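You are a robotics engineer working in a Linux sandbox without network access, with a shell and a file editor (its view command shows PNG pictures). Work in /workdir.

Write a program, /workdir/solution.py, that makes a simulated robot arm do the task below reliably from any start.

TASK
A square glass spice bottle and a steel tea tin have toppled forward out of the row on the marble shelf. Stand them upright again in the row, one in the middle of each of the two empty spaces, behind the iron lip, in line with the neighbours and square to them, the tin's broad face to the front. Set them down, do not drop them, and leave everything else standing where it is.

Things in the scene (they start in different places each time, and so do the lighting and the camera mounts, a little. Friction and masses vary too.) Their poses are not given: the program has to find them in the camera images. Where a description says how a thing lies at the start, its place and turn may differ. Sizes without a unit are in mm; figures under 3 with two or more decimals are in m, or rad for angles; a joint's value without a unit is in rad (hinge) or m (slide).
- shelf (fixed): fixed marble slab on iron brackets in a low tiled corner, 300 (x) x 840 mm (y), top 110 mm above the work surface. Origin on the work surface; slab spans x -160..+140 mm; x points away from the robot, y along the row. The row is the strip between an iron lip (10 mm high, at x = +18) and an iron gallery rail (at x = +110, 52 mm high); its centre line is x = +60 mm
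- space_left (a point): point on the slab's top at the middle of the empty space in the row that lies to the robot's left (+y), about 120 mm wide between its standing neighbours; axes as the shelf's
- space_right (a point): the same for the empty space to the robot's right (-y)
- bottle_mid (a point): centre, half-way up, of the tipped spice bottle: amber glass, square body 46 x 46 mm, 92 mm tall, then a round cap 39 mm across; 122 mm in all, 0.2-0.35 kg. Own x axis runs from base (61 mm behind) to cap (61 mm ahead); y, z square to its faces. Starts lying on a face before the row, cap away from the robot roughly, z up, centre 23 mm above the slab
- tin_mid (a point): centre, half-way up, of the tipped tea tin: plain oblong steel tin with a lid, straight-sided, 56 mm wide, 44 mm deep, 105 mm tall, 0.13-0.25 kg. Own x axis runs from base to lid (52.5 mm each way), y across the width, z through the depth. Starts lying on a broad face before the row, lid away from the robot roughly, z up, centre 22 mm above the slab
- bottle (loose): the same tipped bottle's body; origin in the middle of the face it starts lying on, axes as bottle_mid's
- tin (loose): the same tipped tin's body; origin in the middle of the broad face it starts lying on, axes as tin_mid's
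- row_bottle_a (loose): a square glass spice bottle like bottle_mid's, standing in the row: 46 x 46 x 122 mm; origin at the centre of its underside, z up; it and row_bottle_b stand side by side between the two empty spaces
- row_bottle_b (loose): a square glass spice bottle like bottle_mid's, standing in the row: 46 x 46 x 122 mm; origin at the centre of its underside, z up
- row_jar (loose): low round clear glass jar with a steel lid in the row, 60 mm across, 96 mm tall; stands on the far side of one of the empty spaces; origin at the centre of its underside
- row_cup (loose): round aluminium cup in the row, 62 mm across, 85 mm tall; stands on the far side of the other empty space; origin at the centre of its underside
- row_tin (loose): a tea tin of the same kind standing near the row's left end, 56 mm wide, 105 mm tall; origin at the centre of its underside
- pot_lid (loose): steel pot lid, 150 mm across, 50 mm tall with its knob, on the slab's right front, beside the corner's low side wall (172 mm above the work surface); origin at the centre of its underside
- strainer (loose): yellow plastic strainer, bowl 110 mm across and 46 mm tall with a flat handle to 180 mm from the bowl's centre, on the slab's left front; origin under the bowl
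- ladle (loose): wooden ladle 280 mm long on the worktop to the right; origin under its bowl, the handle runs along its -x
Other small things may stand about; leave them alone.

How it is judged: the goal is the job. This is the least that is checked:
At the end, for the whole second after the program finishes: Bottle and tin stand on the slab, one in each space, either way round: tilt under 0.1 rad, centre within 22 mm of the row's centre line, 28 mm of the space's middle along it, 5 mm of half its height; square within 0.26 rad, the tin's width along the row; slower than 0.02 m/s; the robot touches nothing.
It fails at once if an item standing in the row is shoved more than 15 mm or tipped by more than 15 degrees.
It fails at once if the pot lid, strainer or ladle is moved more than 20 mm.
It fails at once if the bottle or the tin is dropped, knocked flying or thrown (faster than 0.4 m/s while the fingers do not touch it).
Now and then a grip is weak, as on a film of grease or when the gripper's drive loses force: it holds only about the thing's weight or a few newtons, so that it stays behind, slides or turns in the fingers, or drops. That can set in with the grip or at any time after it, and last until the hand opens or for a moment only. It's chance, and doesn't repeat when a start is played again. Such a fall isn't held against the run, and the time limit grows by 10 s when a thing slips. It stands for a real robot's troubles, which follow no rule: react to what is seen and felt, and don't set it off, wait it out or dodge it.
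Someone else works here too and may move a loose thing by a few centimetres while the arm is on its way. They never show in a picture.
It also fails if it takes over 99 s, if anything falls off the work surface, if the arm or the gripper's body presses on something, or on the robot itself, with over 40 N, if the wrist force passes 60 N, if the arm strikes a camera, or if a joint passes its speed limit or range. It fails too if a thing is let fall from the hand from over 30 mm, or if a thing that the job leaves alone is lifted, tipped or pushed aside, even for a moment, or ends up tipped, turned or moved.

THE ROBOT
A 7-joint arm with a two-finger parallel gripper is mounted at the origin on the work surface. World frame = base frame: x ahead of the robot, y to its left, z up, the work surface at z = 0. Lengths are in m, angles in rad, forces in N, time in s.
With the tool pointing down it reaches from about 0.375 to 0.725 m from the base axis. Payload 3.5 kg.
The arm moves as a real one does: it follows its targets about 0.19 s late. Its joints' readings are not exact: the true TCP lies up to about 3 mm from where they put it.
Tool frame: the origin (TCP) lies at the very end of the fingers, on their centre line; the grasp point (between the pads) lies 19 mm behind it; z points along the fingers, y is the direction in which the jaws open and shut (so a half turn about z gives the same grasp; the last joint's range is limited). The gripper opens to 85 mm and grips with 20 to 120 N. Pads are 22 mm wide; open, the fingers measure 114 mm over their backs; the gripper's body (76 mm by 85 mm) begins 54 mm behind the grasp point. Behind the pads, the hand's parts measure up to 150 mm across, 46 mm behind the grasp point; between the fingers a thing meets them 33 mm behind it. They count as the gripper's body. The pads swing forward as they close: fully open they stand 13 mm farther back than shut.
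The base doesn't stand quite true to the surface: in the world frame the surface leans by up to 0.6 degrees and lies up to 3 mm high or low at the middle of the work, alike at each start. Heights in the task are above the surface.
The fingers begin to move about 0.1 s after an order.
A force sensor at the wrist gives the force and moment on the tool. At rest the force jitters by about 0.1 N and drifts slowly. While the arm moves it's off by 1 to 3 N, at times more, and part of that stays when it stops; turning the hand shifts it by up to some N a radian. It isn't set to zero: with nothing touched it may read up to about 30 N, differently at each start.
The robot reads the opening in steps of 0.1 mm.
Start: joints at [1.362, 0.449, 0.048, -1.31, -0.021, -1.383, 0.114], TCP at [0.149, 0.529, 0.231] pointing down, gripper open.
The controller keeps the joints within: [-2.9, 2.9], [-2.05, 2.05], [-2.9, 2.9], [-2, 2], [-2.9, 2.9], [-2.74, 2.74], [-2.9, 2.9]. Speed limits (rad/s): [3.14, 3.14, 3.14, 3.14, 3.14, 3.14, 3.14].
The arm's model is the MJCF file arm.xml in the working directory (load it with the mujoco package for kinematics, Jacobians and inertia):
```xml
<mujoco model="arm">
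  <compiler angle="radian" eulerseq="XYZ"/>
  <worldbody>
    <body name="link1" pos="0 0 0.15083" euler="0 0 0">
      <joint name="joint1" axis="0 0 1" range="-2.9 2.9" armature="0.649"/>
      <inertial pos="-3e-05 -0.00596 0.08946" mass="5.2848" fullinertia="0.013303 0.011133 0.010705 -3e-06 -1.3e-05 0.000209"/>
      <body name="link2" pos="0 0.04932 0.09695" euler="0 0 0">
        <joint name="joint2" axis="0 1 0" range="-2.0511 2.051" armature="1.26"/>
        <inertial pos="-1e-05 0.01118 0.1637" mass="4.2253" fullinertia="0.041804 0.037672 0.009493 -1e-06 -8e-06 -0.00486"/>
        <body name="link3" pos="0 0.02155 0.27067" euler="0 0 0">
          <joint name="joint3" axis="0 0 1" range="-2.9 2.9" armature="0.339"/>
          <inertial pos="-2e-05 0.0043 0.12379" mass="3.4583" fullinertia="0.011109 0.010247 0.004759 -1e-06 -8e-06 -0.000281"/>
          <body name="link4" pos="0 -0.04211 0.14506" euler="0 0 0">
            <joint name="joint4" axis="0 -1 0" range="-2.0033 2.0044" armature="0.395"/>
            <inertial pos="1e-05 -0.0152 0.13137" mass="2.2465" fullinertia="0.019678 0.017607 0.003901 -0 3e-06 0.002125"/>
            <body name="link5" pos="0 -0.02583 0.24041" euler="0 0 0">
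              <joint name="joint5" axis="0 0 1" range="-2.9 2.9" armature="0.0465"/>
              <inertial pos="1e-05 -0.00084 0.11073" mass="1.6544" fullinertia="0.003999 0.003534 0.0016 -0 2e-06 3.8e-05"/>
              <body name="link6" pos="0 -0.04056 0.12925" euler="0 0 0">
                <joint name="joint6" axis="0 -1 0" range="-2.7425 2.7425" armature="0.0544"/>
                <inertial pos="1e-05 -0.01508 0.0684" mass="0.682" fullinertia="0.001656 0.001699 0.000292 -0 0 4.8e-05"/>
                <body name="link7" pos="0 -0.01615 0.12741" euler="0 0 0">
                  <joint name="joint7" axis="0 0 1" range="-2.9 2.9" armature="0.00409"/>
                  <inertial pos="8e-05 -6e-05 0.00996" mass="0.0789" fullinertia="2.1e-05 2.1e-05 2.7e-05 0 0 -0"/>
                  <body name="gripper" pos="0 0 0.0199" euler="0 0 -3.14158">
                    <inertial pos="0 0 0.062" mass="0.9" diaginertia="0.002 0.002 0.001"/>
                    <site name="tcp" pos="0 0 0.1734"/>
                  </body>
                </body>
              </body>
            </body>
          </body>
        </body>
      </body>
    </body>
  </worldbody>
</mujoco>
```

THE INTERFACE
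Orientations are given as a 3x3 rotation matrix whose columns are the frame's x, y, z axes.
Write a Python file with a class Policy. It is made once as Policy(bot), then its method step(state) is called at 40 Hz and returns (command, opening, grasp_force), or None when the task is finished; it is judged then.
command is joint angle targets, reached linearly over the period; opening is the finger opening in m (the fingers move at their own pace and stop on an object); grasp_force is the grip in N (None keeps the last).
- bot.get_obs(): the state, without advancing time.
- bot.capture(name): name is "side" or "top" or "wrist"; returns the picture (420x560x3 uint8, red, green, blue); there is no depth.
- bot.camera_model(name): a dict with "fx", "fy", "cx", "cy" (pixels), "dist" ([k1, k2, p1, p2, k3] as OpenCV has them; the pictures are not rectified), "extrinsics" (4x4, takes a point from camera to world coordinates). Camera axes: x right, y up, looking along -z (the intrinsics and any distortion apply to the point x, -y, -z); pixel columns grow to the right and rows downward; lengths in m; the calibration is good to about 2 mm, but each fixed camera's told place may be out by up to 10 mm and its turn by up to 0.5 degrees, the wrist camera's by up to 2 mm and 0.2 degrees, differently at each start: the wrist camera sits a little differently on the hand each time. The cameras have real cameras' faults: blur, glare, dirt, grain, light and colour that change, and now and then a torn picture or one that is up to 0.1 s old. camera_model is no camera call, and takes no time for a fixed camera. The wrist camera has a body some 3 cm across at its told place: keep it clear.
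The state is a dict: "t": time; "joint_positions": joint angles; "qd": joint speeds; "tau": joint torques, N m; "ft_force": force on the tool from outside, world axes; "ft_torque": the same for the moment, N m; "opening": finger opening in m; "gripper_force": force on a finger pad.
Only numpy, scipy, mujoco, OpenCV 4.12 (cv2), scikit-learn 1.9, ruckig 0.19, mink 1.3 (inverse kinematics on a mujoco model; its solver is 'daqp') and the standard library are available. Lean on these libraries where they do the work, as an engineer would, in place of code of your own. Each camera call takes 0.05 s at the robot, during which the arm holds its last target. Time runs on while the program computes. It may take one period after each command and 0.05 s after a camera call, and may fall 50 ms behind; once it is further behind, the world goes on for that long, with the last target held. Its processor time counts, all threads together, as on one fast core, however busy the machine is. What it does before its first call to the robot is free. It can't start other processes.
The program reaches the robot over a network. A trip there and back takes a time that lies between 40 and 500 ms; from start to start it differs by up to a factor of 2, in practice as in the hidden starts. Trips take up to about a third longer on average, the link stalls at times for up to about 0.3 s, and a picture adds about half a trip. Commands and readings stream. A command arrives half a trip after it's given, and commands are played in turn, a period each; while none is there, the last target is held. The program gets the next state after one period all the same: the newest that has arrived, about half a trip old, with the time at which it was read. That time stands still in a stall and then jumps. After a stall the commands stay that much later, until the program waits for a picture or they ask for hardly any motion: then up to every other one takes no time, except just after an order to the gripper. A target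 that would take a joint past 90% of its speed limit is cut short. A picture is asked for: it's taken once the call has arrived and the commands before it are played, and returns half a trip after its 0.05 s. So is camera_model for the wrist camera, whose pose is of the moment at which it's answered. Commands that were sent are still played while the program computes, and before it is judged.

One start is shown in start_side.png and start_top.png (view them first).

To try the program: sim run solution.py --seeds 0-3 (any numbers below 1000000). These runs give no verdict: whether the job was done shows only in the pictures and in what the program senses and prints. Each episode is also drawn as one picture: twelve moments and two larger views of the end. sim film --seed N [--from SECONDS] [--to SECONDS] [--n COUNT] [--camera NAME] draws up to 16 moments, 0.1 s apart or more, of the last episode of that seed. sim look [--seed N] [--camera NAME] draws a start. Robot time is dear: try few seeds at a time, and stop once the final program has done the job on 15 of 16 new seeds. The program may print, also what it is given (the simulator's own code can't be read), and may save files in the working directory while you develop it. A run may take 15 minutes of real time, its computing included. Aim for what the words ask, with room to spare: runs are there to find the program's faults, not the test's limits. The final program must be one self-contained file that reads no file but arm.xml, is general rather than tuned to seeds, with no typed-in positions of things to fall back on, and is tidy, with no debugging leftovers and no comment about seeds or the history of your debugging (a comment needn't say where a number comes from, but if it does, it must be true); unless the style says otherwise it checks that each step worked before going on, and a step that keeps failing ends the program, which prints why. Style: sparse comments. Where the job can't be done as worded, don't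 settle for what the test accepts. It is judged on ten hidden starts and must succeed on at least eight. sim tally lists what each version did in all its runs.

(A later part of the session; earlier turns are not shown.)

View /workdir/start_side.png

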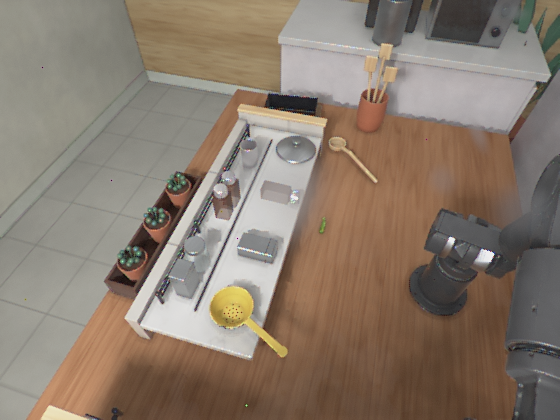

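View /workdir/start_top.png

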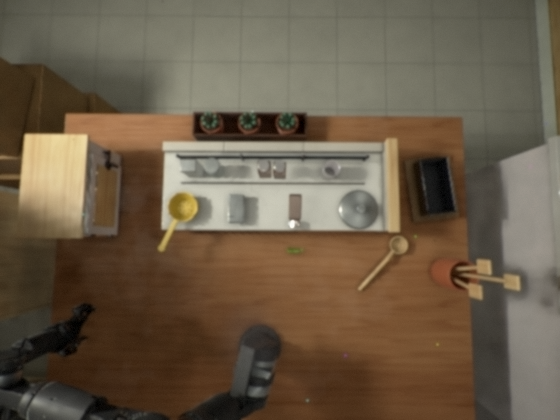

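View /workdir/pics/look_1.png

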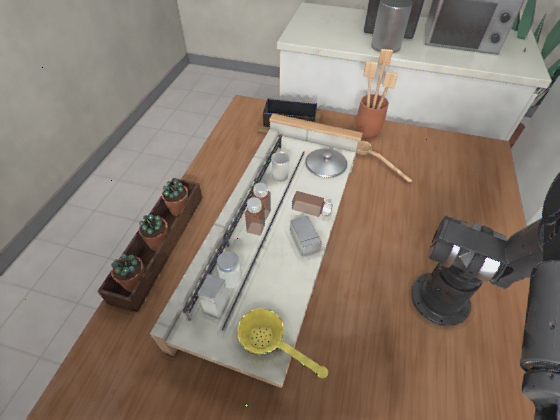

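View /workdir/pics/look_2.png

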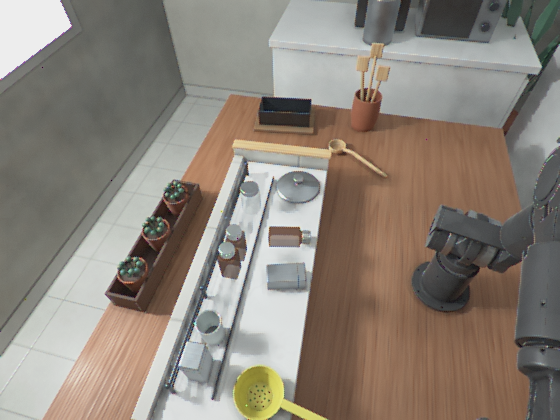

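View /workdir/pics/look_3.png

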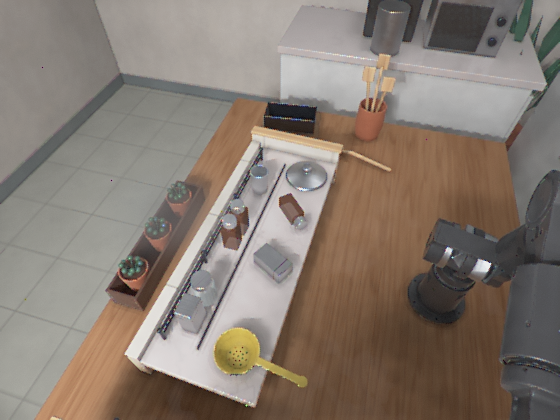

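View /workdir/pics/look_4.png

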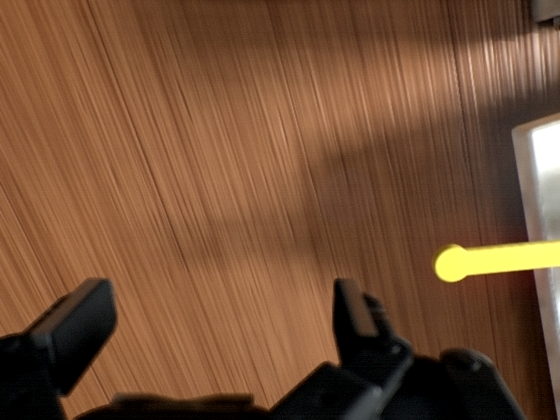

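```bash
cd /workdir; mkdir -p looks; for s in $(seq 0 23); do for c in top side; do f=$(sim look --seed $s --camera $c | awk '{print $2}'); mv $f looks/${c}_$s.png; done; done; python -c "
import cv2,numpy as np
ims=[cv2.resize(cv2.imread(f'looks/top_{s}.png')[110:290,110:440],None,fx=1.5,fy=1.5,interpolation=cv2.INTER_CUBIC) for s in range(24)]
cv2.imwrite('z.png',np.vstack([np.hstack(ims[i:i+4]) for i in range(0,24,4)]))"
```

View /workdir/z.png

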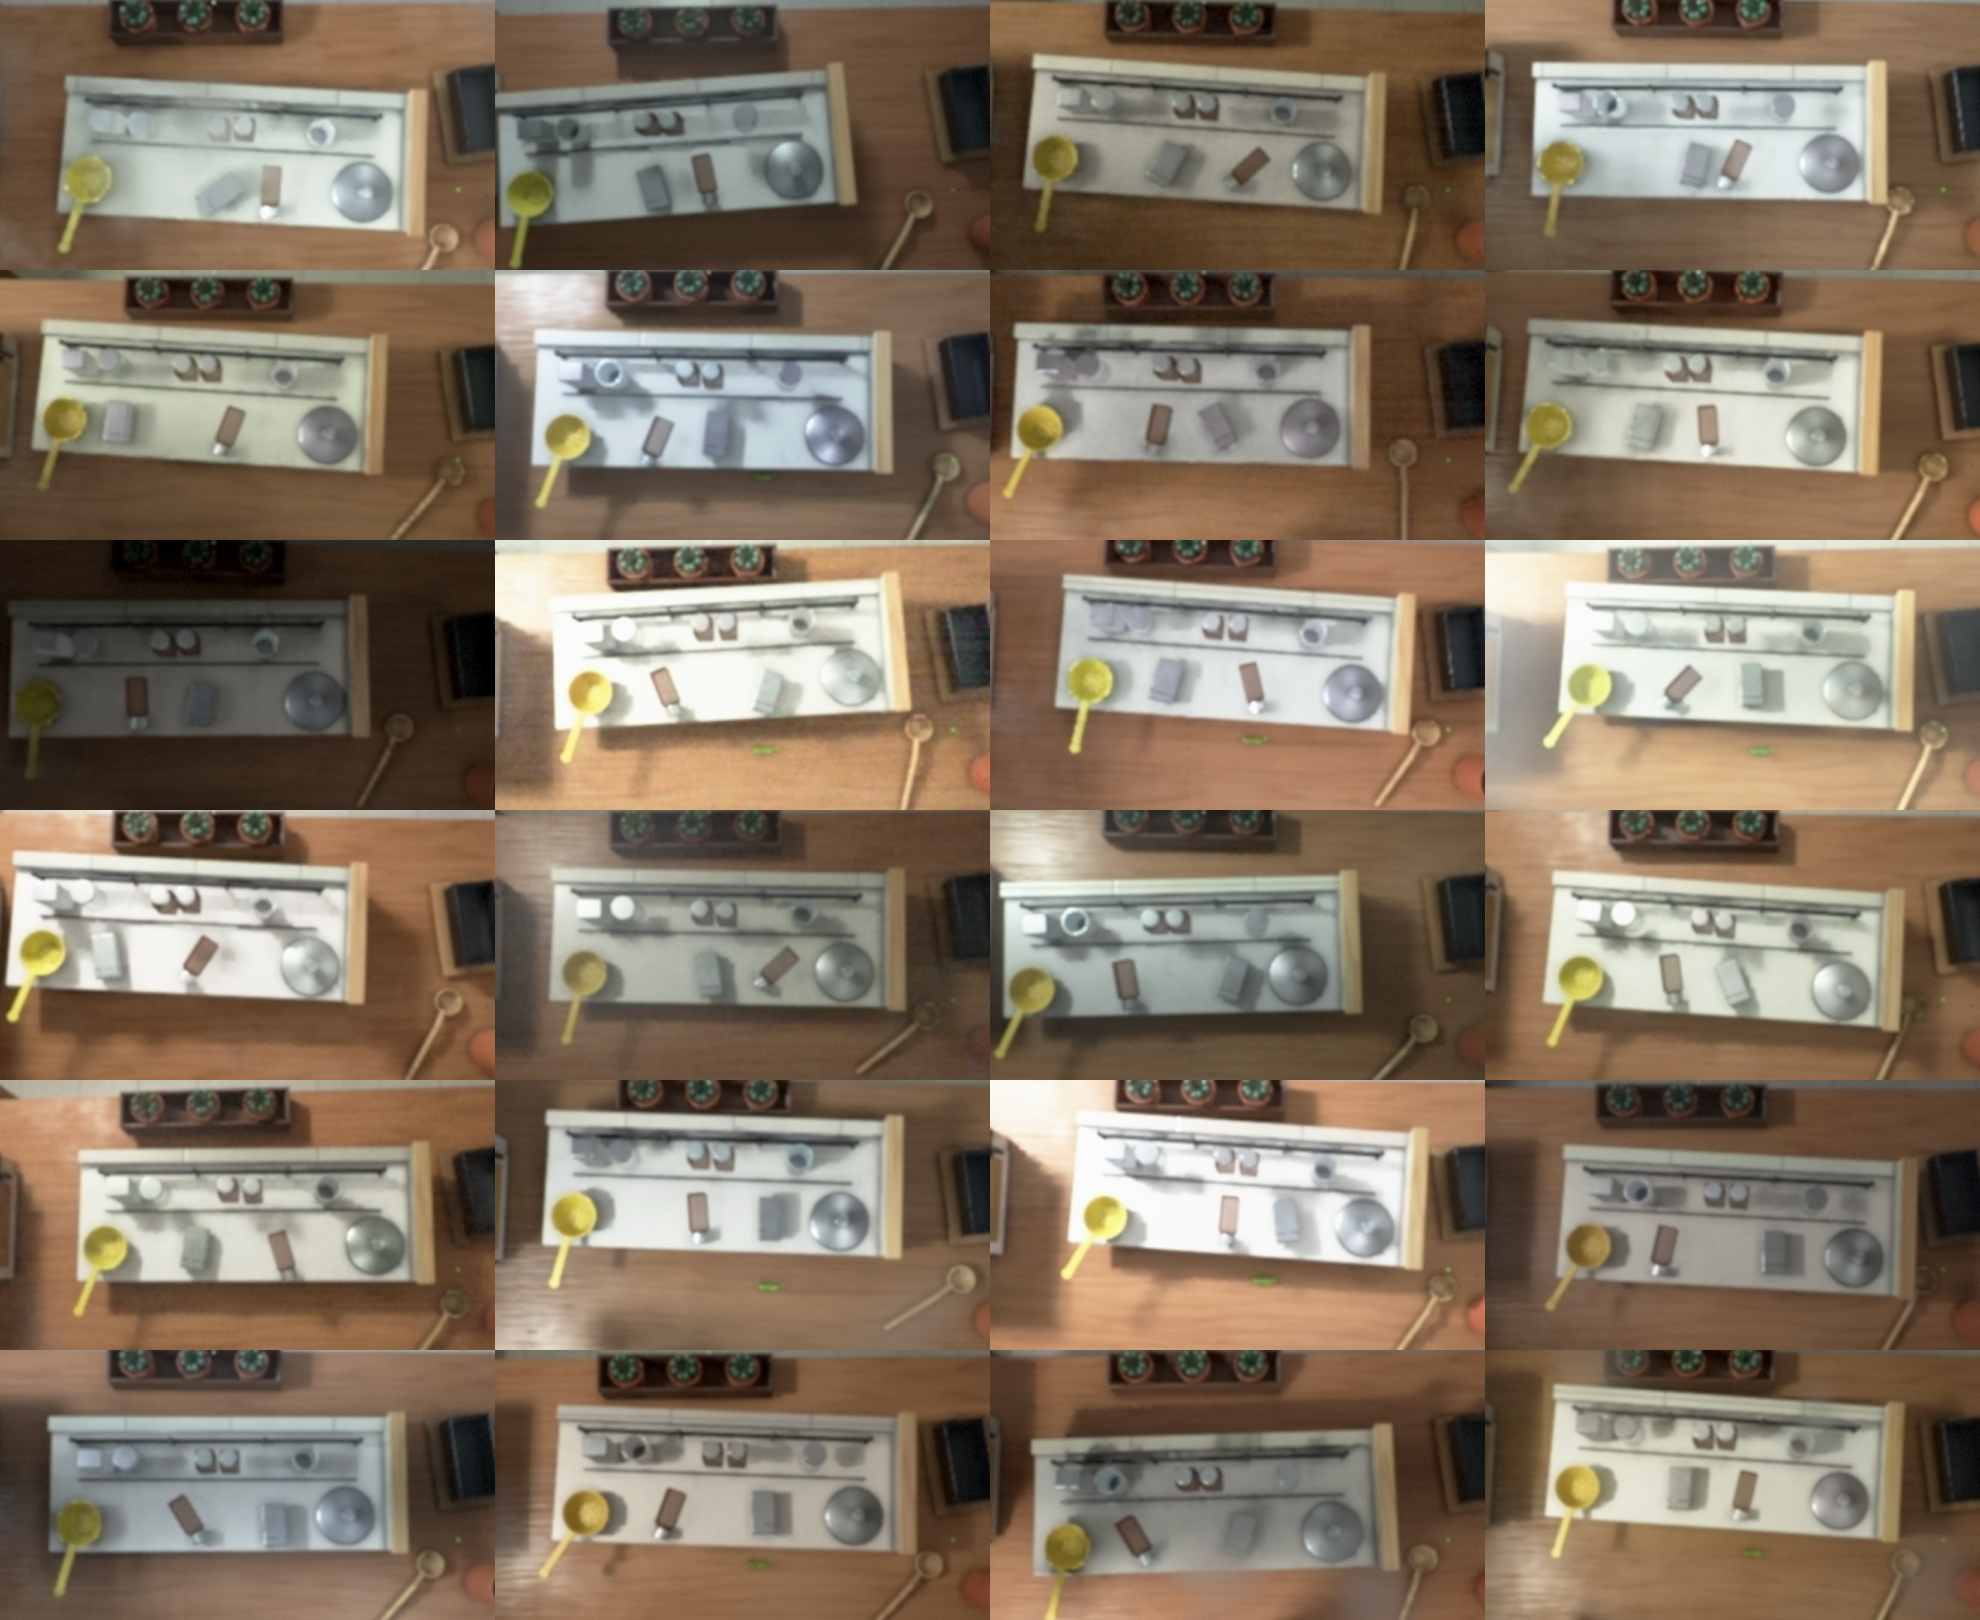

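```bash
cd /workdir; mkdir -p data; cat > probe.py <<'E'
import numpy as np, pickle, time, os, sys
class Policy:
    def __init__(s,bot): s.bot=bot
    def step(s,st):
        np.set_printoptions(precision=4,suppress=True)
        print(st)
        d={}
        for c in ('top','side','wrist'):
            m=s.bot.camera_model(c); print(c,m, s.bot.get_obs()['t']); d[c]=(s.bot.capture(c),m); print(s.bot.get_obs()['t'])
        d['st']=st
        pickle.dump(d,open('data/probe.pkl','wb'))
        print(os.getcwd())
        return None
E
sim run probe.py --seeds 0; ls data pics
```

```text
seed 0: ran (2.39 s)
  peaks (forces smoothed over 0.04 s; joint_speed as a share of its limit): {'wrist_N': 0.01, 'joint_speed': 0.0}
  printed:
    {'t': 0.0, 'joint_positions': array([ 1.3604,  0.4489,  0.0505, -1.31  , -0.0175, -1.3852,  0.1143]), 'qd': array([-0.0017, -0.0012, -0.0016, -0.0002,  0.001 ,  0.0031,  0.0002]), 'tau': array([ -0.0023, -39.9278,  -1.9533,  17.7288,  -1.2734,  -0.0839,
             0.0183]), 'ft_force': array([ 3.0102,  5.6238, -9.4096]), 'ft_torque': array([ 0.1413, -0.1822, -0.0652]), 'gripper_force': 0.0, 'opening': 0.085408}
    top {'fx': 304.71000000000004, 'fy': 304.71000000000004, 'cx': 283.5833333333333, 'cy': 213.18666666666667, 'dist': array([0., 0., 0., 0., 0.]), 'extrinsics': array([[-0.0102,  0.9957, -0.0918,  0.419 ],
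           [-0.9999, -0.0093,  0.0101, -0.1061],
           [ 0.0092,  0.0918,  0.9957,  1.2367],
           [ 0.    ,  0.    ,  0.    ,  1.    ]])} 0.0
    0.225
    side {'fx': 358.79666666666674, 'fy': 358.79666666666674, 'cx': 279.5, 'cy': 209.5, 'dist': array([0., 0., 0., 0., 0.]), 'extrinsics': array([[-0.9624,  0.2164, -0.164 ,  0.3335],
           [-0.2712, -0.7341,  0.6225,  0.5953],
           [ 0.0143,  0.6436,  0.7652,  0.9666],
           [ 0.    ,  0.    ,  0.    ,  1.    ]])} 0.225
    0.525
    wrist {'fx': 378.0525, 'fy': 377.57124999999996, 'cx': 281.15375, 'cy': 212.27374999999998, 'dist': array([-0.0553,  0.0627, -0.0009,  0.0009, -0.0205]), 'extrinsics': array([[ 0.9622,  0.2592,  0.0832,  0.1896],
           [-0.2722,  0.9201,  0.2816,  0.5955],
           [-0.0036, -0.2936,  0.9559,  0.373 ],
           [ 0.    ,  0.    ,  0.    ,  1.    ]])} 0.7
    1.0
    /workdir
1 run
data:
probe.pkl

pics:
look_1.png
look_2.png
look_3.png
look_4.png
```

```bash
cd /workdir; cat > k.py <<'E'
import numpy as np, mujoco, pickle, cv2
np.set_printoptions(precision=4,suppress=True,linewidth=150)
m=mujoco.MjModel.from_xml_path('arm.xml'); d=mujoco.MjData(m)
def fk(q):
    d.qpos[:]=q; mujoco.mj_kinematics(m,d); T=np.eye(4); T[:3,:3]=d.site_xmat[0].reshape(3,3); T[:3,3]=d.site_xpos[0]; return T
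if __name__=='__main__':
    D=pickle.load(open('data/probe.pkl','rb'))
    T=fk(D['st']['joint_positions']); print(T); print(d.xpos); print(np.linalg.inv(T)@D['wrist'][1]['extrinsics'])
    c=D['top'][1];E=c['extrinsics']
    def bp(u,v,z):
        r=E[:3,:3]@[(u-c['cx'])/c['fx'],-(v-c['cy'])/c['fy'],-1]; return E[:3,3]+r*(z-E[2,3])/r[2]
    for n,(u,v) in dict(lipL=(90,137),lipR=(375,156),tin=(220,192),bot=(270,190),fl=(57,213),fr=(405,232)).items(): print(n,bp(u/1.5+110,v/1.5+110,.12))
E
python k.py; sim film --seed 0 --n 1
```

```text
[[ 0.2724  0.9622 -0.005   0.1479]
 [ 0.9622 -0.2724 -0.0012  0.5291]
 [-0.0025 -0.0044 -1.      0.2309]
 [ 0.      0.      0.      1.    ]]
[[ 0.      0.      0.    ]
 [ 0.      0.      0.1508]
 [-0.0482  0.0103  0.2478]
 [-0.0448  0.1297  0.4916]
 [ 0.0099  0.1843  0.6214]
 [ 0.0732  0.4133  0.576 ]
 [ 0.1335  0.5321  0.5517]
 [ 0.1488  0.5293  0.4242]
 [ 0.1487  0.5293  0.4043]]
[[ 0.0002  0.9567  0.2912  0.0749]
 [ 1.      0.     -0.0009  0.0214]
 [-0.0009  0.2912 -0.9567 -0.1424]
 [ 0.      0.      0.      1.    ]]
lipL [0.5696 0.3002 0.12  ]
lipR [ 0.5162 -0.3993  0.12  ]
tin [ 0.4318 -0.0183  0.12  ]
bot [ 0.4355 -0.14    0.12  ]
fl [0.3852 0.3752 0.12  ]
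fr [ 0.3307 -0.466   0.12  ]
picture: /workdir/pics/part_0_0.png
```

```bash
cd /workdir; cat > probe.py <<'E'
import numpy as np, pickle, time, os, mujoco, mink
from scipy.spatial.transform import Rotation as Rot
class Policy:
    def __init__(s,bot):
        s.bot=bot; s.m=mujoco.MjModel.from_xml_path('arm.xml'); s.c=mink.Configuration(s.m); s.g=s.run()
    def ik(s,p,R,q):
        t=mink.FrameTask('tcp','site',1,.3,lm_damping=1e-2); t.set_target(mink.SE3.from_rotation_and_translation(mink.SO3.from_matrix(R),np.array(p)))
        s.c.update(q)
        for i in range(40): s.c.integrate_inplace(mink.solve_ik(s.c,[t],1,'daqp',1e-3),1)
        return s.c.q
    def run(s):
        q=s.st['joint_positions'].copy(); D=[];L=[]
        for c in ('top','side'): D.append((c,s.bot.capture(c),s.bot.camera_model(c),q))
        for p,tilt in (([.52,.15,.36],17),([.52,-.15,.36],17),([.48,-.08,.24],0),([.48,.08,.24],0)):
            R=Rot.from_euler('y',-tilt,degrees=True).as_matrix()@np.diag([1,-1,-1.])
            q1=s.ik(p,R,q); n=int(40*(.8+np.abs(q1-q).max()))
            for i in range(1,n+13):
                u=min(1,i/n); c=q+(q1-q)*(10*u**3-15*u**4+6*u**5); yield c,.085,40
                L.append((c,s.st))
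            q=q1
            D.append(('wrist',s.bot.capture('wrist'),s.bot.camera_model('wrist'),s.bot.get_obs()['joint_positions']))
        n=f'data/s_{time.time():.3f}.pkl'; print(n); pickle.dump((D,L),open(n,'wb'))
    def step(s,st):
        s.st=st; return next(s.g,None)
E
sim run probe.py --seeds 3,8,9,14,22
```

```text
seed 3: ran (9.36 s)
  peaks (forces smoothed over 0.04 s; joint_speed as a share of its limit): {'wrist_N': 1.67, 'joint_speed': 0.29}
  printed:
    data/s_1799188363.686.pkl
seed 8: ran (10.78 s)
  peaks (forces smoothed over 0.04 s; joint_speed as a share of its limit): {'wrist_N': 1.67, 'joint_speed': 0.28}
  printed:
    data/s_1799188365.352.pkl
seed 9: ran (10.11 s)
  peaks (forces smoothed over 0.04 s; joint_speed as a share of its limit): {'wrist_N': 1.66, 'joint_speed': 0.28}
  printed:
    data/s_1799188364.602.pkl
seed 14: ran (9.72 s)
  peaks (forces smoothed over 0.04 s; joint_speed as a share of its limit): {'wrist_N': 1.67, 'joint_speed': 0.28}
  printed:
    data/s_1799188364.622.pkl
seed 22: ran (10.26 s)
  peaks (forces smoothed over 0.04 s; joint_speed as a share of its limit): {'wrist_N': 1.67, 'joint_speed': 0.28}
  printed:
    data/s_1799188377.608.pkl
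seed 3 drawn, picture: /workdir/pics/film_6_3.png
seed 8 drawn, picture: /workdir/pics/film_6_8.png
seed 9 drawn, picture: /workdir/pics/film_6_9.png
seed 14 drawn, picture: /workdir/pics/film_6_14.png
seed 22 drawn, picture: /workdir/pics/film_6_22.png
5 run
```

```bash
cd /workdir/data; mv s_*63.686.pkl p3.pkl; mv s_*65.352.pkl p8.pkl; mv s_*64.602.pkl p9.pkl; mv s_*64.622.pkl p14.pkl; mv s_*77.608.pkl p22.pkl; cd ..; python -c "
from k import *
rows=[]
for s in (3,8,9,14,22):
    D,L=pickle.load(open(f'data/p{s}.pkl','rb'))
    rows.append(np.hstack([x[1] for x in D[2:5]]))
    for x in D[2:]:
        X=np.linalg.inv(fk(x[3]))@x[2]['extrinsics']; print(s,X[:3,3],X[:3,2],X[0,0])
cv2.imwrite('z.png',np.vstack(rows))
for c,st in L[::8]: print(round(st['t'],3),(fk(c)-fk(st['joint_positions']))[:3,3]*1000,st['ft_force'],st['ft_torque'])
"
```

View /workdir/z.png

View /workdir/pics/film_6_3.png

```text
3 [ 0.0749  0.0214 -0.1423] [ 0.2913 -0.0009 -0.9566] 0.00023849169800688953
3 [ 0.0749  0.0214 -0.1423] [ 0.2913 -0.0009 -0.9566] 0.00021525334731682818
3 [ 0.0749  0.0214 -0.1423] [ 0.2913 -0.0009 -0.9566] 0.00011338440579924272
3 [ 0.0749  0.0214 -0.1423] [ 0.2913 -0.0009 -0.9566] 0.000215665052674645
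8 [ 0.0749  0.0214 -0.1423] [ 0.2913 -0.0009 -0.9566] 0.0002322292665089589
8 [ 0.0749  0.0214 -0.1423] [ 0.2913 -0.0009 -0.9566] 0.00020443801777502387
8 [ 0.0749  0.0214 -0.1423] [ 0.2913 -0.0009 -0.9566] 0.0002042245788810916
8 [ 0.0749  0.0214 -0.1423] [ 0.2913 -0.0009 -0.9566] 0.00021054049284318724
9 [ 0.0749  0.0214 -0.1423] [ 0.2913 -0.0009 -0.9566] 0.0002349396539386254
9 [ 0.0749  0.0214 -0.1423] [ 0.2913 -0.0009 -0.9566] 0.00021049766546040117
9 [ 0.0749  0.0214 -0.1423] [ 0.2913 -0.0009 -0.9566] 0.00013329076242351478
9 [ 0.0749  0.0214 -0.1423] [ 0.2912 -0.0009 -0.9566] 0.0001766076170089737
14 [ 0.0749  0.0214 -0.1423] [ 0.2913 -0.0009 -0.9566] 0.00021237771852553841
14 [ 0.0749  0.0214 -0.1423] [ 0.2913 -0.0009 -0.9566] 0.00020878906953788516
14 [ 0.0749  0.0214 -0.1423] [ 0.2912 -0.0009 -0.9566] 0.0001684549495425908
14 [ 0.0749  0.0214 -0.1423] [ 0.2913 -0.0009 -0.9566] 0.0002087920025612472
22 [ 0.0749  0.0214 -0.1423] [ 0.2913 -0.0009 -0.9566] 0.00023439272007854482
22 [ 0.0749  0.0214 -0.1423] [ 0.2913 -0.0009 -0.9566] 0.00020770688911191242
22 [ 0.0749  0.0214 -0.1423] [ 0.2913 -0.0009 -0.9566] 0.00013425810482883967
22 [ 0.0749  0.0214 -0.1423] [ 0.2913 -0.0009 -0.9566] 0.00020879118949310987
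0.55 [ 0.0279 -0.0361 -0.0439] [ -2.4217  -6.3295 -10.8322] [-0.4484 -0.1522  0.1921]
0.75 [17.9078 -5.2188  3.8279] [ -2.5227  -6.0339 -10.8119] [-0.4619 -0.1483  0.1903]
0.95 [ 89.9266 -33.505   20.2427] [ -2.8282  -6.0819 -11.2712] [-0.4471 -0.1356  0.1942]
1.15 [170.1603 -96.9929  43.4542] [ -1.0059  -5.5008 -11.309 ] [-0.4349 -0.042   0.186 ]
1.35 [ 185.8951 -171.5801   59.2528] [ -1.7484  -3.2913 -10.0735] [-0.4597  0.0494  0.1507]
1.55 [ 129.551  -195.9194   56.4946] [-3.295  -5.5523 -9.5842] [-0.4859  0.1339  0.0746]
1.75 [  57.6018 -135.5508   36.1632] [ -0.8532  -4.1503 -10.9194] [-0.5007  0.2873 -0.0139]
1.95 [ 15.4762 -48.2536  12.5818] [ -2.2167  -5.0718 -11.3089] [-0.4812  0.4308 -0.0753]
2.15 [ 2.4404 -7.1804  2.0426] [ -1.5369  -5.429  -11.515 ] [-0.4187  0.5358 -0.0898]
2.85 [ 0.7085 -2.6069 -0.0368] [ -1.979   -4.1169 -10.8301] [-0.3474  0.5481 -0.0745]
3.05 [  5.9643 -24.7211  -0.7457] [ -2.1335  -4.4153 -10.9826] [-0.3454  0.5448 -0.0691]
3.25 [ 13.3625 -71.241   -2.2464] [ -1.8101  -2.2467 -11.464 ] [-0.2725  0.5575 -0.0389]
3.45 [  11.0512 -111.7273   -3.0319] [ -2.6955  -4.4553 -11.5725] [-0.3001  0.5404 -0.0495]
3.65 [  -1.1605 -128.2815   -1.4832] [ -2.2132  -4.3669 -10.839 ] [-0.3215  0.5285 -0.0586]
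3.85 [ -12.8411 -111.121     0.0084] [ -2.5817  -3.6899 -10.2056] [-0.3468  0.5095 -0.0639]
4.042 [-13.677  -69.4419   0.106 ] [ -1.104   -3.5334 -10.6932] [-0.3702  0.5389 -0.0633]
4.25 [ -5.804  -23.3256  -0.8961] [ -2.1427  -4.9861 -11.5119] [-0.3909  0.5552 -0.0725]
4.45 [-0.8421 -3.0382 -1.138 ] [ -2.574  -3.927 -11.284] [-0.3771  0.5644 -0.0765]
5.342 [-0.3714  1.3904 -2.4461] [ -2.1218  -3.8681 -10.9844] [-0.3498  0.5489 -0.058 ]
5.542 [ -5.2785  16.8124 -28.7867] [ -2.097   -3.8576 -10.8769] [-0.3438  0.5449 -0.0577]
5.742 [-18.1391  40.0745 -67.684 ] [-2.0573 -4.7771 -9.9534] [-0.3731  0.5275 -0.0777]
5.942 [-26.8138  42.1948 -70.9491] [ -2.2861  -4.3164 -10.4672] [-0.3681  0.4601 -0.0573]
6.142 [-18.0738  21.5454 -37.3401] [ -3.6789  -4.0723 -11.056 ] [-0.3587  0.3901 -0.0429]
6.342 [-5.3914  2.7841 -8.8196] [ -2.372   -4.0662 -10.9674] [-0.3357  0.3343 -0.0444]
7.042 [ 0.1592  1.3113 -0.1026] [ -2.3387  -4.3415 -10.846 ] [-0.3654  0.3126 -0.0346]
7.242 [ 2.3396 15.7806 -0.0583] [ -2.2977  -4.0857 -10.554 ] [-0.3679  0.3154 -0.0269]
7.442 [ 5.5298 53.5112 -0.0272] [ -3.2193  -4.5338 -11.2104] [-0.4079  0.3361 -0.0325]
7.642 [ 2.2176 83.0253  0.4871] [ -2.6319  -4.3146 -10.8218] [-0.3971  0.3292 -0.0263]
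7.842 [-5.3265 77.3447  1.3258] [-2.2241 -3.1593 -9.8423] [-0.3822  0.3102 -0.0311]
8.042 [-6.1138 39.7475  1.7788] [-2.7048 -3.4278 -9.518 ] [-0.3636  0.2996 -0.0329]
8.242 [-2.2547  7.5576  1.659 ] [ -2.3247  -3.3861 -10.0872] [-0.3254  0.3095 -0.0399]
```

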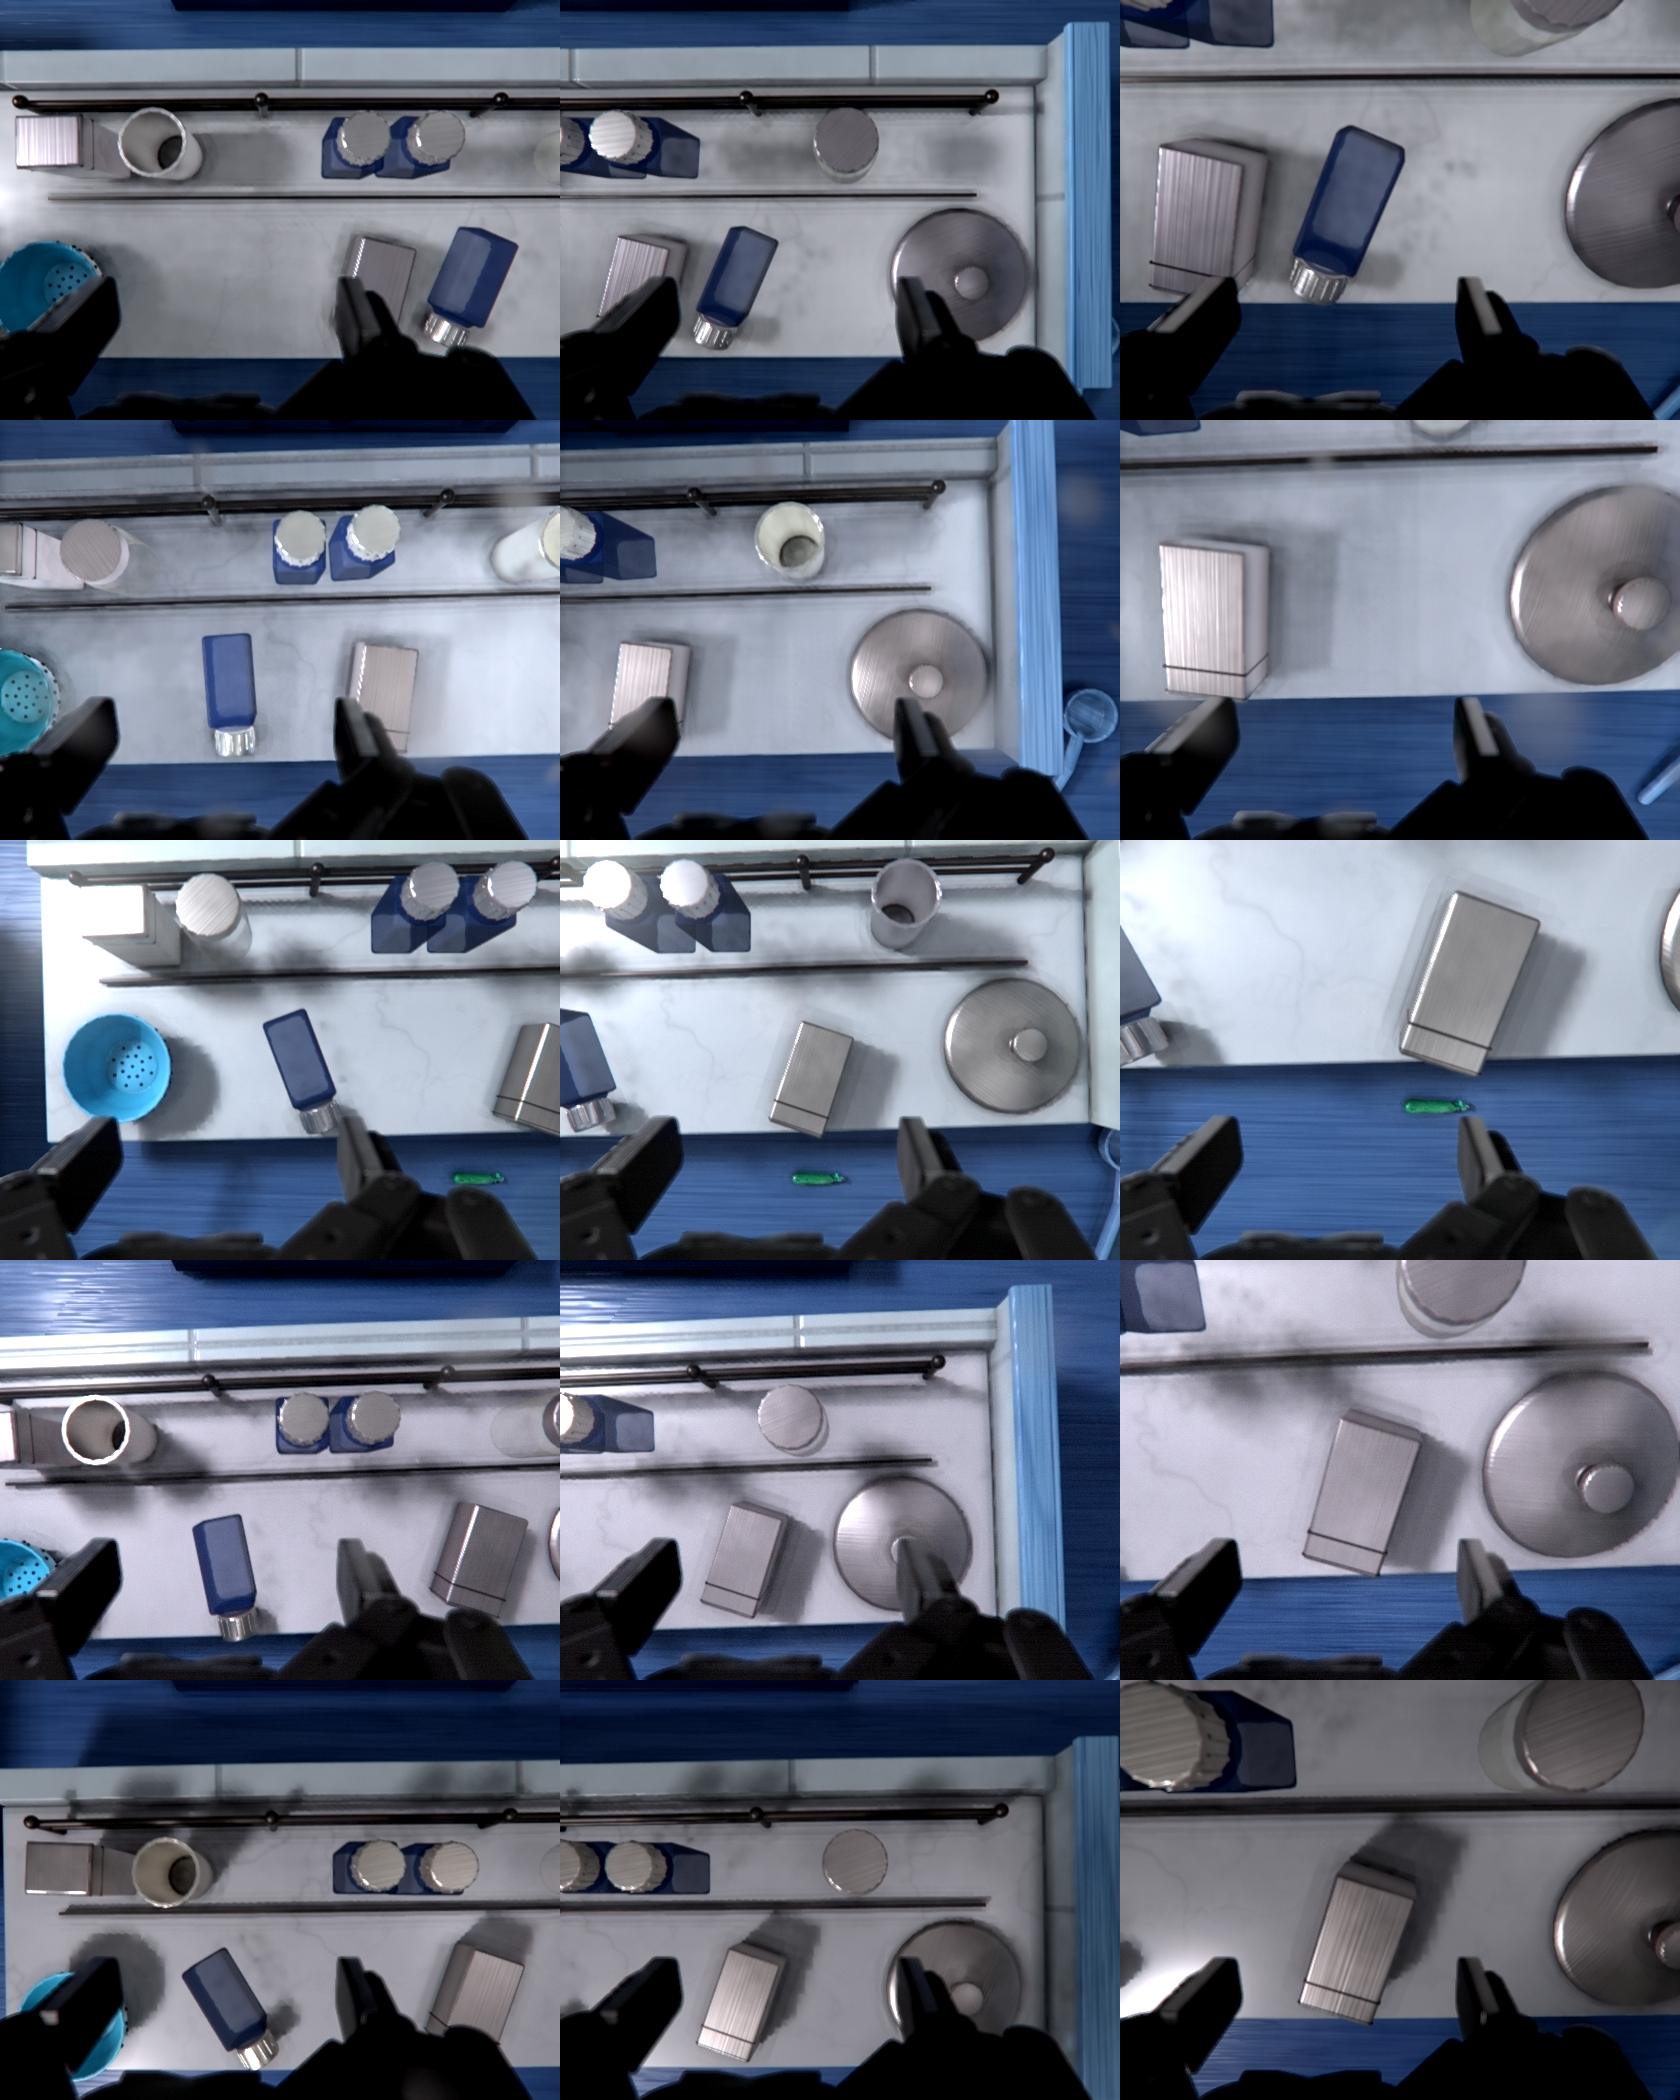

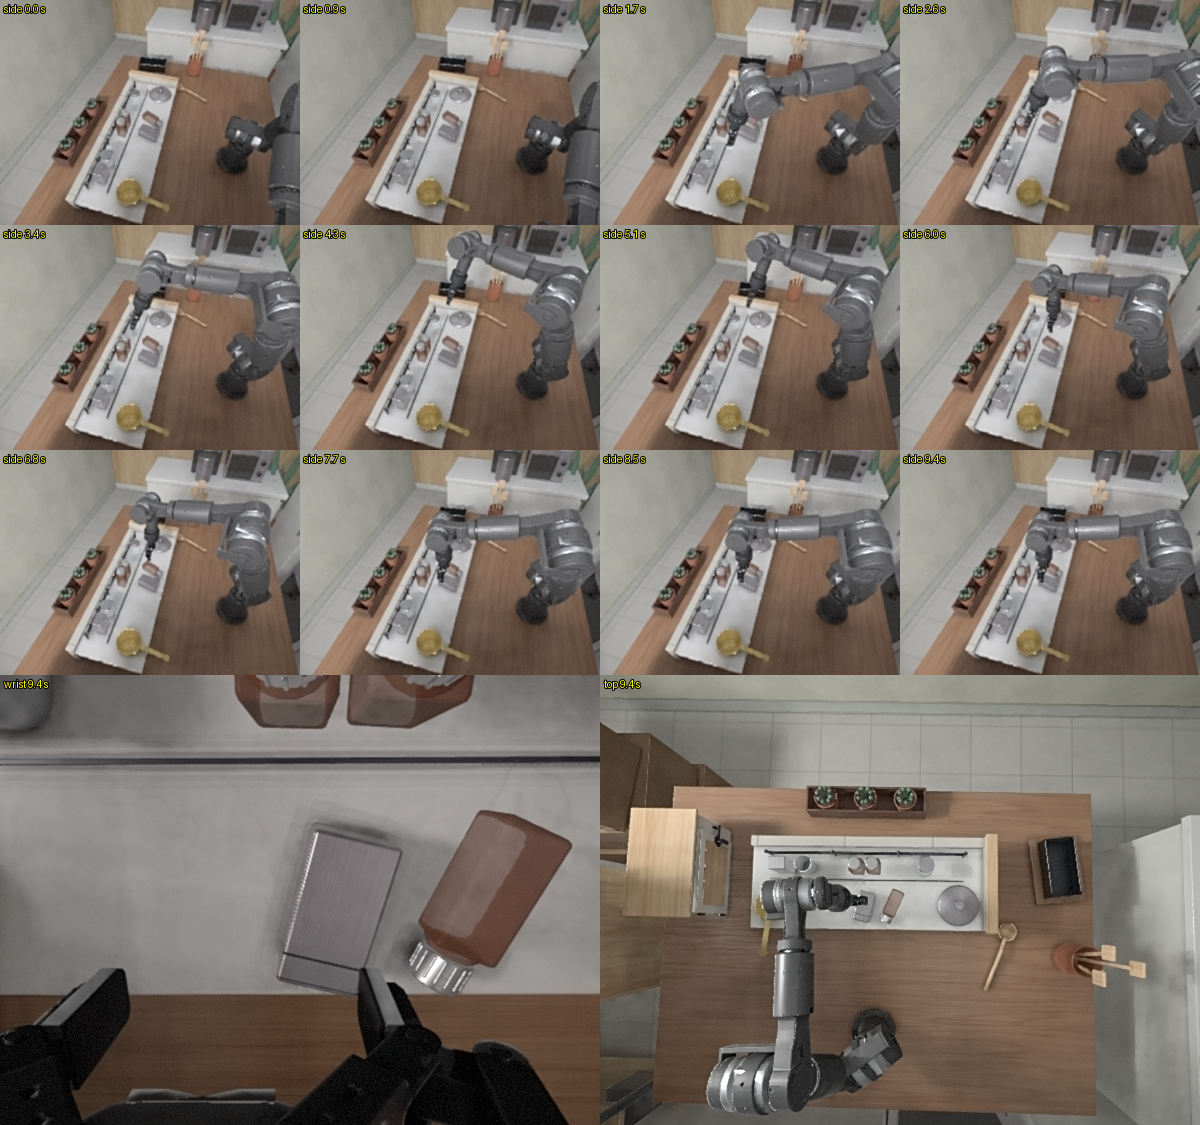

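```bash
cd /workdir; cat > reach.py <<'E'
from k import *
import mink,time
from scipy.spatial.transform import Rotation as Rot
m.jnt_range[:]*=[[.96]]; m.jnt_range[5]=[-2.1,2.1]
c=mink.Configuration(m); lim=[mink.ConfigurationLimit(m)]
t=mink.FrameTask('tcp','site',1,.3,lm_damping=.5)
def ik(p,R,q):
    t.set_target(mink.SE3.from_rotation_and_translation(mink.SO3.from_matrix(R),np.array(p))); c.update(q)
    for i in range(40):
        c.integrate_inplace(mink.solve_ik(c,[t],1,'daqp',1e-4,limits=lim),1)
        e=t.compute_error(c)
        if np.abs(e).max()<3e-4: return c.q,i
    return None,i
def R(psi,tilt,flip): return Rot.from_euler('ZYZ',[psi,-tilt,180*flip],degrees=True).as_matrix()@np.diag([1,-1,-1.])
q0=np.array([0,.4,0,-1.6,0,-1.1,0])
t0=time.time();n=0
for x in (.43,.47,.52):
  for psi in (0,40,-40):
    for a in (0,10,20,30):
        Rr=R(psi,a,0); q,i=ik(np.array([x,0,.14])+.019*Rr[:,2],Rr,q0); n+=i+1; print('pick',x,psi,a,q,i)
for x in (.58,.65):
  for a in (-40,-30,0,40,50,60,70):
        Rr=R(0,a,0); q,i=ik(np.array([x,.1,.2])+.019*Rr[:,2],Rr,q0); n+=i+1; print('row',x,a,q,i)
for y in (-.15,0,.15):
  for psi in (-100,-80,-60,-45,45,60,80,100):
    for a in (70,90):
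        Rr=R(psi,a,0); q,i=ik(np.array([.45,y,.18])+.019*Rr[:,2],Rr,q0); n+=i+1; print('stand',y,psi,a,q,i)
print((time.time()-t0)/n)
E
python reach.py
```

```text
pick 0.43 0 0 [ 0.141   0.2935 -0.0189 -1.8633  0.0066 -0.9849  0.1193] 2
pick 0.43 0 10 [ 0.543   0.3099 -0.4702 -1.9232  0.173  -0.7729 -0.0096] 3
pick 0.43 0 20 [ 0.9948  0.6253 -1.1483 -1.9232  0.8893 -0.7369 -0.5903] 6
pick 0.43 0 30 None 39
pick 0.43 40 0 [ 0.0401  0.2696  0.1022 -1.8904 -0.0327 -0.983  -0.5413] 2
pick 0.43 40 10 [ 0.2011  0.2531 -0.1765 -1.9232  0.2035 -0.8412 -0.7912] 3
pick 0.43 40 20 [ 0.4238  0.3161 -0.5604 -1.9232  0.6019 -0.7846 -1.1898] 5
pick 0.43 40 30 [ 0.5867  0.5399 -1.0083 -1.9232  1.1827 -0.9763 -1.7362] 7
pick 0.43 -40 0 [ 0.2432  0.3223 -0.1441 -1.8352  0.0545 -0.9879  0.7745] 3
pick 0.43 -40 10 [ 0.5625  0.3187 -0.4013 -1.9232 -0.0171 -0.8124  0.8955] 3
pick 0.43 -40 20 [ 1.0902  0.5998 -0.9958 -1.9232  0.3498 -0.6686  0.6829] 6
pick 0.43 -40 30 [ 1.2438  1.1248 -1.4582 -1.9232  1.1143 -0.8039  0.1262] 10
pick 0.47 0 0 [ 0.1142  0.3733  0.0006 -1.7472  0.     -1.0211  0.1146] 1
pick 0.47 0 10 [ 0.1609  0.2778 -0.0378 -1.9055 -0.016  -0.7853  0.1357] 2
pick 0.47 0 20 [ 0.6806  0.3841 -0.6467 -1.9232  0.3519 -0.5802 -0.1538] 4
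pick 0.47 0 30 [ 0.976   0.9302 -1.397  -1.9232  1.4644 -0.8973 -1.0218] 18
pick 0.47 40 0 [ 0.014   0.3488  0.1276 -1.777  -0.0511 -1.0188 -0.5374] 2
pick 0.47 40 10 [-0.061   0.2739  0.1289 -1.8783  0.0913 -0.853  -0.6927] 3
pick 0.47 40 20 [-0.0037  0.2553 -0.0442 -1.9231  0.3693 -0.7358 -0.9902] 3
pick 0.47 40 30 [ 0.1479  0.3135 -0.3653 -1.9232  0.8055 -0.7365 -1.4425] 5
pick 0.47 -40 0 [ 0.2146  0.4041 -0.1303 -1.7161  0.0598 -1.0253  0.7617] 3
pick 0.47 -40 10 [ 0.3626  0.3453 -0.1972 -1.8515 -0.0909 -0.8412  0.9356] 3
pick 0.47 -40 20 [ 0.7484  0.414  -0.5494 -1.9232 -0.1177 -0.6584  1.0434] 4
pick 0.47 -40 30 [ 1.1476  0.7313 -1.0284 -1.9232  0.3338 -0.512   0.777 ] 6
pick 0.52 0 0 [ 0.0829  0.4728  0.0289 -1.5923 -0.015  -1.0767  0.1157] 1
pick 0.52 0 10 [ 0.1262  0.3775 -0.014  -1.7608 -0.0197 -0.83    0.1256] 2
pick 0.52 0 20 [ 0.1959  0.3062 -0.08   -1.9207 -0.0334 -0.5693  0.1487] 2
pick 0.52 0 30 [ 0.644   0.4275 -0.6243 -1.9232  0.5084 -0.3766 -0.2997] 4
pick 0.52 40 0 [-0.0131  0.4484  0.16   -1.625  -0.0786 -1.0745 -0.5294] 2
pick 0.52 40 10 [-0.0882  0.371   0.1675 -1.7389  0.0546 -0.8963 -0.6654] 3
pick 0.52 40 20 [-0.1949  0.3119  0.1997 -1.8407  0.2442 -0.742  -0.8704] 3
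pick 0.52 40 30 [-0.3138  0.2824  0.2258 -1.9181  0.5299 -0.6407 -1.1866] 4
pick 0.52 -40 0 [ 0.1788  0.5043 -0.107  -1.5584  0.0584 -1.0819  0.7558] 2
pick 0.52 -40 10 [ 0.3192  0.4478 -0.1836 -1.6983 -0.0675 -0.8884  0.8956] 3
pick 0.52 -40 20 [ 0.4988  0.427  -0.2984 -1.8322 -0.2443 -0.7038  1.108 ] 3
pick 0.52 -40 30 [ 0.8043  0.5145 -0.5792 -1.9232 -0.3464 -0.5183  1.304 ] 4
row 0.58 -40 None 39
row 0.58 -30 None 39
row 0.58 0 [ 0.1909  0.5582  0.1163 -1.2748 -0.0635 -1.3121  0.306 ] 2
row 0.58 40 [ 0.8222  0.3987 -0.5373 -1.9232 -0.2136 -0.219   0.5816] 5
row 0.58 50 [ 1.0396  0.5305 -0.7955 -1.9232  0.5757 -0.0166 -0.093 ] 7
row 0.58 60 None 39
row 0.58 70 None 39
row 0.65 -40 None 39
row 0.65 -30 None 39
row 0.65 0 [ 0.1524  0.7326  0.172  -0.9749 -0.1156 -1.4423  0.2957] 3
row 0.65 40 [ 0.5557  0.4621 -0.3044 -1.7628 -0.276  -0.2775  0.5682] 4
row 0.65 50 [ 0.8186  0.5848 -0.6187 -1.8494 -0.1122  0.0292  0.5402] 5
row 0.65 60 [ 0.87    0.6374 -0.643  -1.908   0.3027  0.2795  0.1876] 5
row 0.65 70 None 39
stand -0.15 -100 70 [ 0.7796  1.0165 -0.7116 -1.6994 -0.5505 -1.1875  2.2962] 7
stand -0.15 -100 90 [ 0.8028  1.2587 -0.7215 -1.6739 -0.6544 -1.3093  2.4472] 8
stand -0.15 -80 70 [ 1.1011  1.337  -1.1383 -1.9232 -0.1634 -0.6043  1.917 ] 10
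stand -0.15 -80 90 [ 1.14    1.6518 -1.1218 -1.9232 -0.3108 -0.6583  2.2373] 11
stand -0.15 -60 70 None 39
stand -0.15 -60 90 None 39
stand -0.15 -45 70 None 39
stand -0.15 -45 90 None 39
stand -0.15 45 70 [-0.7653  0.6233 -0.2037 -1.8081  1.3127 -1.4881 -2.445 ] 8
stand -0.15 45 90 [-0.7664  0.8976 -0.292  -1.7671  1.5299 -1.8484 -2.6683] 10
stand -0.15 60 70 [-0.8108  0.6993 -0.0753 -1.6151  1.1207 -1.6027 -2.3899] 7
stand -0.15 60 90 [-0.8307  0.928  -0.1241 -1.5624  1.3171 -1.875  -2.5451] 9
stand -0.15 80 70 [-0.8303  0.8091  0.1048 -1.3624  0.8821 -1.7744 -2.3257] 7
stand -0.15 80 90 [-0.8622  1.0082  0.095  -1.2916  1.0654 -1.9839 -2.3795] 9
stand -0.15 100 70 [-0.7967  0.9269  0.275  -1.1192  0.6597 -1.979  -2.2875] 7
stand -0.15 100 90 [-0.9329  1.1095  0.4956 -1.0707  0.7408 -2.1    -2.1575] 9
stand 0 -100 70 [ 0.8268  0.9328 -0.397  -1.5406 -0.5744 -1.5815  2.4541] 7
stand 0 -100 90 [ 0.8295  1.1335 -0.3847 -1.5032 -0.6974 -1.7528  2.5371] 8
stand 0 -80 70 [ 0.9598  0.7904 -0.392  -1.8565 -0.8066 -1.3227  2.5274] 8
stand 0 -80 90 [ 0.9791  1.0218 -0.389  -1.8299 -0.9049 -1.4952  2.6887] 9
stand 0 -60 70 [ 1.4926  1.5684 -1.3257 -1.9232  0.3678 -0.5928  1.4657] 13
stand 0 -60 90 [ 1.545   1.9066 -1.2932 -1.9232  0.2249 -0.6069  1.7992] 16
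stand 0 -45 70 None 39
stand 0 -45 90 None 39
stand 0 45 70 None 39
stand 0 45 90 None 39
stand 0 60 70 [-0.4701  0.5753 -0.2157 -1.9133  1.33   -1.4626 -2.4946] 7
stand 0 60 90 [-0.4928  0.8626 -0.2752 -1.878   1.5151 -1.8209 -2.7445] 9
stand 0 80 70 [-0.6007  0.652   0.0609 -1.6868  1.0358 -1.5607 -2.3956] 7
stand 0 80 90 [-0.6251  0.882   0.0253 -1.6328  1.2013 -1.8056 -2.5544] 9
stand 0 100 70 [-0.6164  0.762   0.2563 -1.4554  0.7898 -1.7242 -2.3199] 7
stand 0 100 90 [-0.6577  0.9653  0.2691 -1.3887  0.939  -1.9103 -2.3709] 8
stand 0.15 -100 70 [ 0.8674  1.0201 -0.1782 -1.214  -0.5502 -1.9262  2.5316] 8
stand 0.15 -100 90 [ 0.8951  1.2272 -0.2314 -1.1419 -0.6692 -2.0998  2.5033] 9
stand 0.15 -80 70 [ 0.968   0.8632 -0.1337 -1.5436 -0.7484 -1.6769  2.5419] 8
stand 0.15 -80 90 [ 0.9636  1.0522 -0.1073 -1.5098 -0.8891 -1.8874  2.6368] 9
stand 0.15 -60 70 [ 1.1146  0.7368 -0.2028 -1.8551 -0.9411 -1.3978  2.5741] 8
stand 0.15 -60 90 [ 1.1505  0.9636 -0.2236 -1.826  -1.0432 -1.591   2.7365] 10
stand 0.15 -45 70 [ 1.7117  1.2344 -1.0533 -1.9232 -0.3485 -0.678   2.0772] 12
stand 0.15 -45 90 [ 1.741   1.5181 -1.0255 -1.9232 -0.5085 -0.7618  2.39  ] 16
stand 0.15 45 70 None 39
stand 0.15 45 90 None 39
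stand 0.15 60 70 None 39
stand 0.15 60 90 None 39
stand 0.15 80 70 [-0.3886  0.54    0.1442 -1.8987  1.2214 -1.311  -2.4007] 7
stand 0.15 80 90 [-0.4038  0.8002  0.0824 -1.8606  1.3914 -1.5985 -2.6566] 9
stand 0.15 100 70 [-0.4719  0.6603  0.3837 -1.664   0.9107 -1.4525 -2.2684] 7
stand 0.15 100 90 [-0.5125  0.8817  0.3804 -1.6139  1.0542 -1.637  -2.4114] 8
7.816292372775409e-05
```

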